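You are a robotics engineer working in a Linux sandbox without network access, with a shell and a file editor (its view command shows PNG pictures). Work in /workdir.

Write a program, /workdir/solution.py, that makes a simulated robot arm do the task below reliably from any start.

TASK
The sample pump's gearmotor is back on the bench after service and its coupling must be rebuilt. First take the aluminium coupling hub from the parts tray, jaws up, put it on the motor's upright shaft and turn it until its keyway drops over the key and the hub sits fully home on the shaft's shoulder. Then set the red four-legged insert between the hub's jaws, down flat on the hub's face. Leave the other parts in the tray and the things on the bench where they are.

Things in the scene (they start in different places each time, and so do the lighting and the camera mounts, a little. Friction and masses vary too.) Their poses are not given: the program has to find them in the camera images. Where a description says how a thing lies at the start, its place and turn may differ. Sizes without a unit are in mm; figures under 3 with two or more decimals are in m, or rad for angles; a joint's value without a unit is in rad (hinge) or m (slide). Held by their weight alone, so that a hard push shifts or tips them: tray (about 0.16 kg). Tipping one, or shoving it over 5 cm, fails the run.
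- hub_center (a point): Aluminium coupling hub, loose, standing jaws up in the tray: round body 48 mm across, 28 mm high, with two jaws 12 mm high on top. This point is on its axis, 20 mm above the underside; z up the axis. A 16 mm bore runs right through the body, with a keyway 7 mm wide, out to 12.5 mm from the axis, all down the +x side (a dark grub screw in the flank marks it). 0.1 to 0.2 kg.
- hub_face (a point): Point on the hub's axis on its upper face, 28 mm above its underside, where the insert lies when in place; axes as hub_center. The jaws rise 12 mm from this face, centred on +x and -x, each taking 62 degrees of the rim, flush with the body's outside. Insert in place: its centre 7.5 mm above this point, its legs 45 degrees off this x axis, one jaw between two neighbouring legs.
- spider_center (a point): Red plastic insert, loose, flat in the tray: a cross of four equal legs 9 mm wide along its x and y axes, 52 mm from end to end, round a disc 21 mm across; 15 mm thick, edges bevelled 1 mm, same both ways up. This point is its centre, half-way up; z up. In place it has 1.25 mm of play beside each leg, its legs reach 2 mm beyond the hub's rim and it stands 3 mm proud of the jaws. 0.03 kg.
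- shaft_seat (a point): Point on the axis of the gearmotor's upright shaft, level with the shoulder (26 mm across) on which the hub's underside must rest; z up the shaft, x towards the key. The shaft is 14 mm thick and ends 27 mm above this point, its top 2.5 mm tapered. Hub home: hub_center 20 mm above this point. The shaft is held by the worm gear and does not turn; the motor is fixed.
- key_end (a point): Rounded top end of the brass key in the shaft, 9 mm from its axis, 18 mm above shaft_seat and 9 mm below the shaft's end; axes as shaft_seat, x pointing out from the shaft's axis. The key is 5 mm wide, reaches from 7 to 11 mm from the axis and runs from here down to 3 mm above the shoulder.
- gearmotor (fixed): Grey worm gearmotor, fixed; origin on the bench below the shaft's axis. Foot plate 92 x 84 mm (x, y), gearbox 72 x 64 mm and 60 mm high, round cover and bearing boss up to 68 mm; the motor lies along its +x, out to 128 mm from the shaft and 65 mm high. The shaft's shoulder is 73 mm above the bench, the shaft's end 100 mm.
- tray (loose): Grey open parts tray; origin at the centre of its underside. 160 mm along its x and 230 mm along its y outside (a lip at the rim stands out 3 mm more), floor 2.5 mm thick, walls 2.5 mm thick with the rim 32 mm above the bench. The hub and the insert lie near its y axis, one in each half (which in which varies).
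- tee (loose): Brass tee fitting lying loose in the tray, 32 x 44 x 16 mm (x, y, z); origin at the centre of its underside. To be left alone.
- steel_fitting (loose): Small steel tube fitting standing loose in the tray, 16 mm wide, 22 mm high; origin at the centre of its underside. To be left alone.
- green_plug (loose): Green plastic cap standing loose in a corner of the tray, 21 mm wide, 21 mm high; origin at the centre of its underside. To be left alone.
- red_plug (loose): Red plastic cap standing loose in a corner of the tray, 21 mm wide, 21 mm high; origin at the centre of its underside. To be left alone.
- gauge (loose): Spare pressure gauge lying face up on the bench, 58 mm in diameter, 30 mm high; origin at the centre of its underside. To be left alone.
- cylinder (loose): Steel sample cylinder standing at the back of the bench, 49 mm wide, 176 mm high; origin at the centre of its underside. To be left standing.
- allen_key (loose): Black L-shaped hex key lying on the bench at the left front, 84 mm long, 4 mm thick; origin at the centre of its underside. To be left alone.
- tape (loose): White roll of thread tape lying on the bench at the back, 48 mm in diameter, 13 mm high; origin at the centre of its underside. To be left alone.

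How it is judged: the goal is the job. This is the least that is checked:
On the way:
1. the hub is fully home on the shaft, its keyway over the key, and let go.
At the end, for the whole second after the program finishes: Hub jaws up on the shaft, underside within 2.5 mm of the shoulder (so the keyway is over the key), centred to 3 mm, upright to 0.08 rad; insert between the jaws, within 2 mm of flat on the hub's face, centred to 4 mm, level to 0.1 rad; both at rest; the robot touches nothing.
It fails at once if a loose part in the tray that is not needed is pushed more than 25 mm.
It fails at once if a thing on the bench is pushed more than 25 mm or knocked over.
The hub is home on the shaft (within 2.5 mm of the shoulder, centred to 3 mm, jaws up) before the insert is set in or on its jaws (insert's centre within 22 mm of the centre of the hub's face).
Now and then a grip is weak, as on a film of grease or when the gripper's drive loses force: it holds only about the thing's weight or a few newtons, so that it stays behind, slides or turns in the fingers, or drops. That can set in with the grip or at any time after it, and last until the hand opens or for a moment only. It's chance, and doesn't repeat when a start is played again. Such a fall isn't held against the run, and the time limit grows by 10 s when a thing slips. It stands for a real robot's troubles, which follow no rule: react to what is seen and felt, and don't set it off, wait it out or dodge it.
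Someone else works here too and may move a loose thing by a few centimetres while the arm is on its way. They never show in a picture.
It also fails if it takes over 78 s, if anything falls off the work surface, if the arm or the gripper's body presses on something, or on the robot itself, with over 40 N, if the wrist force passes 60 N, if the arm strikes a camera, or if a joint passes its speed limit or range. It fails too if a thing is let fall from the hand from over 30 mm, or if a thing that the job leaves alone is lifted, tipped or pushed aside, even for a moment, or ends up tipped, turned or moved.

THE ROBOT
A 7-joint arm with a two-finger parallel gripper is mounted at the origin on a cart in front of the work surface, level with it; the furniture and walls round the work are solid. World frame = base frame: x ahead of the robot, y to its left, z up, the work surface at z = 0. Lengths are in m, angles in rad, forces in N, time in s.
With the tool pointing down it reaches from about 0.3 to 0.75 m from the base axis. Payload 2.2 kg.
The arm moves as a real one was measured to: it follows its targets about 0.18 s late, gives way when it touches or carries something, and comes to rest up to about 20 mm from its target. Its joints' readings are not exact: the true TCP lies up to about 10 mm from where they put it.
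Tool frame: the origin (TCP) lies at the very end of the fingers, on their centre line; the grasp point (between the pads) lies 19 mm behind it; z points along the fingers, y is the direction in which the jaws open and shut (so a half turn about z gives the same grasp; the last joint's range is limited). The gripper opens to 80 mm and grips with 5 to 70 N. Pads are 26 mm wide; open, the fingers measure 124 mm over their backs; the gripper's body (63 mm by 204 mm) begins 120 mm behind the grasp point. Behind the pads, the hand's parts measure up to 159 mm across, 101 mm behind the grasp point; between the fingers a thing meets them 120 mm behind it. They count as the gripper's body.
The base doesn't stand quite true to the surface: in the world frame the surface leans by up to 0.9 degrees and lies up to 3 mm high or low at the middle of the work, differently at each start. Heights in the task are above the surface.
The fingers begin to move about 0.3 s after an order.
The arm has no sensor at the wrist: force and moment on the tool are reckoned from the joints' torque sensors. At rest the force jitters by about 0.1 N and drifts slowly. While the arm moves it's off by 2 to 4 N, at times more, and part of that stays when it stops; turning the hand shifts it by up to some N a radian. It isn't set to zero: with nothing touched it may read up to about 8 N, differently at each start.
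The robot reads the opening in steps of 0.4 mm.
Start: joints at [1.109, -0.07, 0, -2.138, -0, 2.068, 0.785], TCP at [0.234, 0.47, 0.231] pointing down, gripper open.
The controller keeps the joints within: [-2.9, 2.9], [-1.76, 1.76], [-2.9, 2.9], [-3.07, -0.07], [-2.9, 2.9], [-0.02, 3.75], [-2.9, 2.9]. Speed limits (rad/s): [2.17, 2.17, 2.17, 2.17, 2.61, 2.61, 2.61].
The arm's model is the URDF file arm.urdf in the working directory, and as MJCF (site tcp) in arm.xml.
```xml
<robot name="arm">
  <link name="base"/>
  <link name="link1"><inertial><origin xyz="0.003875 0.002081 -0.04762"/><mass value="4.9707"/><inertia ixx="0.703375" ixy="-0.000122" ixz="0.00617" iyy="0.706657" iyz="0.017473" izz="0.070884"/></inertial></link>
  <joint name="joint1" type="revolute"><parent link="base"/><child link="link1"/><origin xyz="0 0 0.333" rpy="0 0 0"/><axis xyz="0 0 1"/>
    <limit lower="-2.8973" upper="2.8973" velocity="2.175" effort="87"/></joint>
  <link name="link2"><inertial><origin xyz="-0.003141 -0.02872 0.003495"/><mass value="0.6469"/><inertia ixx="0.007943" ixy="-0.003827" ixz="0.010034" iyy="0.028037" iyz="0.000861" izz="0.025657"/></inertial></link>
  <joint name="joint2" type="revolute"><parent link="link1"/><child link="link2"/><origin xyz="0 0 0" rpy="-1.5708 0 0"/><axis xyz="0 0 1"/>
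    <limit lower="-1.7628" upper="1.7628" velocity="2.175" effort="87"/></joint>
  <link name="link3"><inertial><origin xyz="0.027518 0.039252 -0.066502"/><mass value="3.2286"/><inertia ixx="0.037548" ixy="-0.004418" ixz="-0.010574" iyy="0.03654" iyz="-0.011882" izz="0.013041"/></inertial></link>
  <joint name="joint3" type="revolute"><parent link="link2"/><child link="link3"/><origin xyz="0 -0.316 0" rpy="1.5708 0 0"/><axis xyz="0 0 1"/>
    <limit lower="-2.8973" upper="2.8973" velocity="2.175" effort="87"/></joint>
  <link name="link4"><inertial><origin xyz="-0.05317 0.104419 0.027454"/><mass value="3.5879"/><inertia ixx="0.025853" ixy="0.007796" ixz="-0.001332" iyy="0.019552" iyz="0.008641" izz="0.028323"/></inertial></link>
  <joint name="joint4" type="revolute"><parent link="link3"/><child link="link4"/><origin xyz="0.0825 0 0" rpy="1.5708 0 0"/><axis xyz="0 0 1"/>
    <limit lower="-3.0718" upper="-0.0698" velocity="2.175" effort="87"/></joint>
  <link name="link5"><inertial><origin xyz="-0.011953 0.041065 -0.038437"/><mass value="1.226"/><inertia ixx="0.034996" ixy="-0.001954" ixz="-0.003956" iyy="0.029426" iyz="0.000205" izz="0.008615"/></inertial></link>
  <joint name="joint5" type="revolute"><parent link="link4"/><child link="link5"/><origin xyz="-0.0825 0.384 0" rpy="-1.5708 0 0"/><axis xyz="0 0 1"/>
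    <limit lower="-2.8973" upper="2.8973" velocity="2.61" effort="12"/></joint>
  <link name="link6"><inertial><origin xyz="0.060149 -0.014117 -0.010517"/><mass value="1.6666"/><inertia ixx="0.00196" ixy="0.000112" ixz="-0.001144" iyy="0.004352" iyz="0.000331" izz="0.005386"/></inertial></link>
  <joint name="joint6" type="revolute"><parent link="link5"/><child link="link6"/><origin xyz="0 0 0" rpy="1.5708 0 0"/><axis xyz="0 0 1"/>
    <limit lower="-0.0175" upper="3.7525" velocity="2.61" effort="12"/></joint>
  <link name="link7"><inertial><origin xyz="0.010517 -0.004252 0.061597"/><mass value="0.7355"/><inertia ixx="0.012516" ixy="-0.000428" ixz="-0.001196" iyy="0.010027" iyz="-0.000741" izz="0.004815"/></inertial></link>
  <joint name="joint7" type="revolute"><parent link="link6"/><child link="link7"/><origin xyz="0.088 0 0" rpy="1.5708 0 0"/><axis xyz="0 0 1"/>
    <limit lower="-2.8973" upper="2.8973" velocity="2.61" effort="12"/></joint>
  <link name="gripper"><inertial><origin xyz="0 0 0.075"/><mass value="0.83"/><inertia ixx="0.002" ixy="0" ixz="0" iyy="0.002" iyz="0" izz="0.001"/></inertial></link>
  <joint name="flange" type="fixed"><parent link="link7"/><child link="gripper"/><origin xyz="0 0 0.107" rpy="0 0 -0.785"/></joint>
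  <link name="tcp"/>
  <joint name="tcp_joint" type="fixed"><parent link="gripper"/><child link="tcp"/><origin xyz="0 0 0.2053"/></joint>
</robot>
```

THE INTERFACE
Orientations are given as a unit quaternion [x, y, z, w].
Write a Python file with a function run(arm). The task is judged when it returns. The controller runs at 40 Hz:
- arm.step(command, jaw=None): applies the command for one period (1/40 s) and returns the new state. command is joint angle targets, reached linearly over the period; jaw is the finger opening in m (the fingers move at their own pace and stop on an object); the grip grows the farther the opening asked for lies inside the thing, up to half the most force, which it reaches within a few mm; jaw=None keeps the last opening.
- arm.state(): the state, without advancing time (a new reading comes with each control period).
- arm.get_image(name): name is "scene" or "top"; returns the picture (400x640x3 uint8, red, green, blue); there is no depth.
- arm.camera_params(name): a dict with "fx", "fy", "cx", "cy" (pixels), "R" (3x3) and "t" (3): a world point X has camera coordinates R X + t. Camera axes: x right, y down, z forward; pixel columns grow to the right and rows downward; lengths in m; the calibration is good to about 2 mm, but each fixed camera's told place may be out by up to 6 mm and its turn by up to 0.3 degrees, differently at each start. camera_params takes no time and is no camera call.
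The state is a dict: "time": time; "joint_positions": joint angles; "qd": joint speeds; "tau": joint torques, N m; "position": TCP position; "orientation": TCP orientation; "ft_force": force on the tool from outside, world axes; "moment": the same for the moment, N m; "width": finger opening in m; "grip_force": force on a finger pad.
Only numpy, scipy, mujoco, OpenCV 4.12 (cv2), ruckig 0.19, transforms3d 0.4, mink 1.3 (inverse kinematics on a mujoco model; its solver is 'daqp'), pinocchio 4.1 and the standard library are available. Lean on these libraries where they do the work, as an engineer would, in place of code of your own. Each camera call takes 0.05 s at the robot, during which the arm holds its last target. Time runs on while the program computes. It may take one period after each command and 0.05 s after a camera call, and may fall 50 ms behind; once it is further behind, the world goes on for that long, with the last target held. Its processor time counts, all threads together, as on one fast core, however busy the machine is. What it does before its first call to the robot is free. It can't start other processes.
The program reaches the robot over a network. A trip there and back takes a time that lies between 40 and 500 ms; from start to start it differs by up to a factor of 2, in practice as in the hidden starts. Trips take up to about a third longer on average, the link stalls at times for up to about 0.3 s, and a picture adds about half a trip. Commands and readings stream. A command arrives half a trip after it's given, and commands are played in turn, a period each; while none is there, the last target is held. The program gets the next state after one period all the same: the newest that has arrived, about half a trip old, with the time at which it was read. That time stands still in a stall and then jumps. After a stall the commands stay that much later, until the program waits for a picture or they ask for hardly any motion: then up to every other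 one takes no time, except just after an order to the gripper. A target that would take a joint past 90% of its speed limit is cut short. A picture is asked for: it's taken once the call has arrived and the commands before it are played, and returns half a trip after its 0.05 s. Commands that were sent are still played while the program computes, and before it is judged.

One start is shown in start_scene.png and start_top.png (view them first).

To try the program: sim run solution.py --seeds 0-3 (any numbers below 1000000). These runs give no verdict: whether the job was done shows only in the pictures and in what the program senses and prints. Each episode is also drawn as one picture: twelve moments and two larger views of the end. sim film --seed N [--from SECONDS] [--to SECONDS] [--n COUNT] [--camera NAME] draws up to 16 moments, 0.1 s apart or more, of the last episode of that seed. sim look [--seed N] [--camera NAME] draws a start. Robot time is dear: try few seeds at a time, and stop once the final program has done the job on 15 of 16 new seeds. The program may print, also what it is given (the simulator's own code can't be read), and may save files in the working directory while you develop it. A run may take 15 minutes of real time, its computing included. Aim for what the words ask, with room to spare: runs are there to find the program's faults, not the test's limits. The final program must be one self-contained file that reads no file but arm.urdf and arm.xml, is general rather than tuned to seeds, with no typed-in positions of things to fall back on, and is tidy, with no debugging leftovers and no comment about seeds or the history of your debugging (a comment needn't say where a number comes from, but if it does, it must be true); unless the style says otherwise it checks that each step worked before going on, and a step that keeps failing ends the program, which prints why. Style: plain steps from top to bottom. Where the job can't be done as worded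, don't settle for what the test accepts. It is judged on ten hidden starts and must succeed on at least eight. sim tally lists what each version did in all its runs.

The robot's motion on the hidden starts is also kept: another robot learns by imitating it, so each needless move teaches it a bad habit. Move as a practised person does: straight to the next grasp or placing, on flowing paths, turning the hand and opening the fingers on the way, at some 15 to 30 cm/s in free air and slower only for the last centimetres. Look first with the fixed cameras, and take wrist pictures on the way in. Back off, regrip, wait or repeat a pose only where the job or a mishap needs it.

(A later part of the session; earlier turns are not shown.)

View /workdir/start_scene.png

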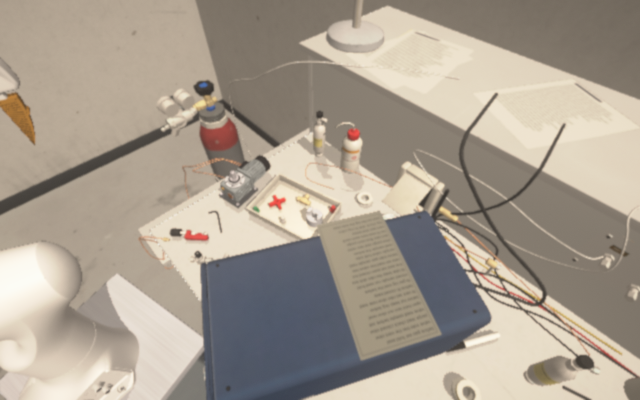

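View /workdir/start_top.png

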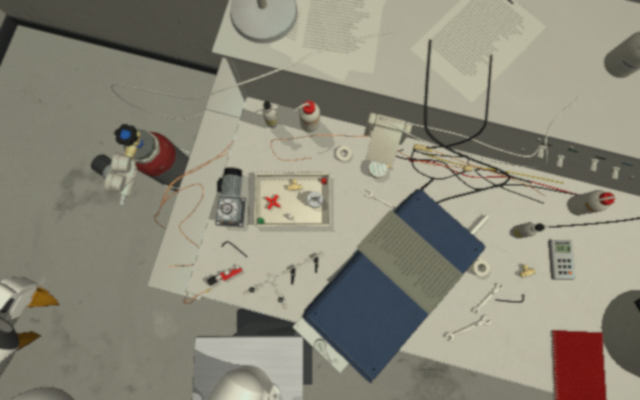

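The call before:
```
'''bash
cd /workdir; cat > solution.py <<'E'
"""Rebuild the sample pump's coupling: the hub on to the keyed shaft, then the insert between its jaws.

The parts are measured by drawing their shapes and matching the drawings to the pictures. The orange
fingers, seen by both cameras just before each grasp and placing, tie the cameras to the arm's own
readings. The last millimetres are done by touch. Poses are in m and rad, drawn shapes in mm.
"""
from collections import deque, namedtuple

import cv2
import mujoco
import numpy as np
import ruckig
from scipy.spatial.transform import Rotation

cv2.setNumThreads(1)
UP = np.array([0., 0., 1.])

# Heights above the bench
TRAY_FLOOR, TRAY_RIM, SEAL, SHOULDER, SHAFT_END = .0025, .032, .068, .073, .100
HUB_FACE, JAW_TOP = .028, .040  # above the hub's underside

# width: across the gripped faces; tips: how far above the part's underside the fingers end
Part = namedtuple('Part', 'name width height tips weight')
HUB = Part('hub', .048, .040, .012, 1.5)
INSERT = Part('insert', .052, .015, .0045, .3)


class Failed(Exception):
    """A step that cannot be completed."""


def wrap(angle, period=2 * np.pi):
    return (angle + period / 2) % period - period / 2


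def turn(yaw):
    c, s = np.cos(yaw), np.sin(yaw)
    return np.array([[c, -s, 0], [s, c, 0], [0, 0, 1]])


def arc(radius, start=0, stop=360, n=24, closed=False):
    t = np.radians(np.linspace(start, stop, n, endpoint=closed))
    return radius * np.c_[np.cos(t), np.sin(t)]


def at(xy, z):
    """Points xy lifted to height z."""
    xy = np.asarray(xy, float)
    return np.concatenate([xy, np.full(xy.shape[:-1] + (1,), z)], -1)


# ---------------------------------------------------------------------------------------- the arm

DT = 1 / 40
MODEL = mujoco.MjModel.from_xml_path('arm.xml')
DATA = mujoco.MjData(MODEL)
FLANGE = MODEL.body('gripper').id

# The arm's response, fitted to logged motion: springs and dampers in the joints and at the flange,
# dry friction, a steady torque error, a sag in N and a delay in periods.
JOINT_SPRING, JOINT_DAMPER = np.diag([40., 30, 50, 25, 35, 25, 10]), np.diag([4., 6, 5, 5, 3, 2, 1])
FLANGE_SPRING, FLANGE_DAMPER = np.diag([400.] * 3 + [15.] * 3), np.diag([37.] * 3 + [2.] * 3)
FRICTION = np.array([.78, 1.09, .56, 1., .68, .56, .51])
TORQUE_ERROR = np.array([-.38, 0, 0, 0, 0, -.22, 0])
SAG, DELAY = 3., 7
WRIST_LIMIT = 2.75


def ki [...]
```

View /tmp/a.png

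```text
0 0.65 key 20 hub 97 vs scene None dpos [ 3.354 -0.297] grasp 86 24 placed 9 ins 72 21 scene-top [-2.134  3.005]
1 0.67 key 10 hub 193 vs scene -6 dpos [-0.384 -0.005] grasp 101 29 placed -83 ins 114 19 scene-top [ 5.864 -7.558]
2 the gearmotor is not to be seen in the top picture
3 the gearmotor is not to be seen in the top picture
4 the gearmotor is not to be seen in the scene picture
5 the gearmotor is not to be seen in the scene picture
6 0.64 key -170 hub 237 vs scene -3 dpos [ 0.037 -1.715] grasp 96 19 placed 49 ins 84 15 scene-top [10.237 20.346]
7 0.65 key -80 hub 58 vs scene 177 dpos [0.116 0.157] grasp 75 22 placed -63 ins 107 14 scene-top [-15.07   10.419]
8 the gearmotor is not to be seen in the top picture
9 the gearmotor is not to be seen in the top picture
10 0.64 key -5 hub 160 vs scene 0 dpos [-0.296 -0.188] grasp -89 17 placed 106 ins 43 21 scene-top [4.993 0.554]
11 the gearmotor is not to be seen in the top picture
12 the gearmotor is not to be seen in the top picture
13 0.65 key -65 hub 26 vs scene None dpos [-0.744 -0.684] grasp 101 23 placed 10 ins 130 20 scene-top [ 3.324 14.406]
14 0.65 key 45 hub 207 vs scene 0 dpos [-0.455 -0.187] grasp 77 28 placed -85 ins 117 19 scene-top [ 6.077 15.674]
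15 0.65 key 140 hub 191 vs scene 4 dpos [-0.284 -0.125] grasp 101 22 placed 50 ins 104 19 scene-top [29.7   -4.681]
16 the gearmotor is not to be seen in the top picture
17 the gearmotor is not to be seen in the top picture
18 0.65 key 10 hub 237 vs scene 0 dpos [ 0.043 -0.415] grasp -47 17 placed 86 ins 78 16 scene-top [ 8.144 12.89 ]
19 0.64 key -110 hub 66 vs scene -180 dpos [-0.097  0.044] grasp 108 22 placed -68 ins 65 20 scene-top [-15.546   6.878]
20 the gearmotor is not to be seen in the top picture
21 0.66 key -150 hub 7 vs scene None dpos [ 8.265 -1.176] grasp 67 18 placed -90 ins 144 17 scene-top [ 4.698 -4.49 ]
22 the gearmotor is not to be seen in the top picture
23 0.65 key -40 hub 187 vs scene None dpos [-0.114  0.002] grasp 52 18 placed 185 ins 119 18 scene-top [-5.26 -2.01]
24 the gearmotor is not to be seen in the scene picture
25 the gearmotor is not to be seen in the top picture
26 the gearmotor is not to be seen in the top picture
27 0.64 key 165 hub 359 vs scene None dpos [-0.404 -0.206] grasp -66 26 placed 100 ins 107 21 scene-top [ 9.073 29.042]
28 the gearmotor is not to be seen in the top picture
29 0.66 key -10 hub 292 vs scene -4 dpos [-0.221 -0.086] grasp 68 17 placed 126 ins 100 21 scene-top [17.513 10.171]
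30 0.63 key -170 hub 126 vs scene None dpos [-0.149 -0.062] grasp 51 25 placed 115 ins 61 18 scene-top [-15.025  13.292]
31 0.67 key 5 hub 279 vs scene -1 dpos [ 0.042 -0.067] grasp 102 27 placed 188 ins 75 12 scene-top [22.753 16.   ]
32 the gearmotor is not to be seen in the top picture
33 the gearmotor is not to be seen in the scene picture
34 the gearmotor is not to be seen in the top picture
35 the gearmotor is not to be seen in the top picture
36 the gearmotor is not to be seen in the top picture
37 the gearmotor is not to be seen in the scene picture
38 the gearmotor is not to be seen in the top picture
39 0.67 key -35 hub 193 vs scene -4 dpos [-0.297 -0.146] grasp 46 22 placed 178 ins 44 28 scene-top [ 0.7   -8.922]
40 0.66 key 105 hub 320 vs scene None dpos [-0.183  0.224] grasp 60 25 placed 204 ins 72 22 scene-top [-22.755 -19.618]
41 the gearmotor is not to be seen in the top picture
42 the gearmotor is not to be seen in the top picture
43 the gearmotor is not to be seen in the top picture
44 the gearmotor is not to be seen in the scene picture
45 the gearmotor is not to be seen in the scene picture
46 the gearmotor is not to be seen in the top picture
47 0.65 key 110 hub 40 vs scene None dpos [-0.293  0.077] grasp 43 16 placed 113 ins 123 20 scene-top [-11.58  -28.598]
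Traceback (most recent call last):
  File "/workdir/dev/p6.py", line 27, in <module>
    T=[r[1] for r in R if r[1] is not None];v.grid(T[:24],6);v.grid(T[24:48],6,'/tmp/b.png')
                                                             ~~~~~~^^^^^^^^^^^^^^^^^^^^^^^^^
  File "/workdir/dev/v.py", line 37, in grid
    T=list(T)+[T[0]*0]*(-len(T)%n); cv2.imwrite(fn,np.vstack([np.hstack(T[i:i+n]) for i in range(0,len(T),n)]))
               ~^^^
IndexError: list index out of range
```

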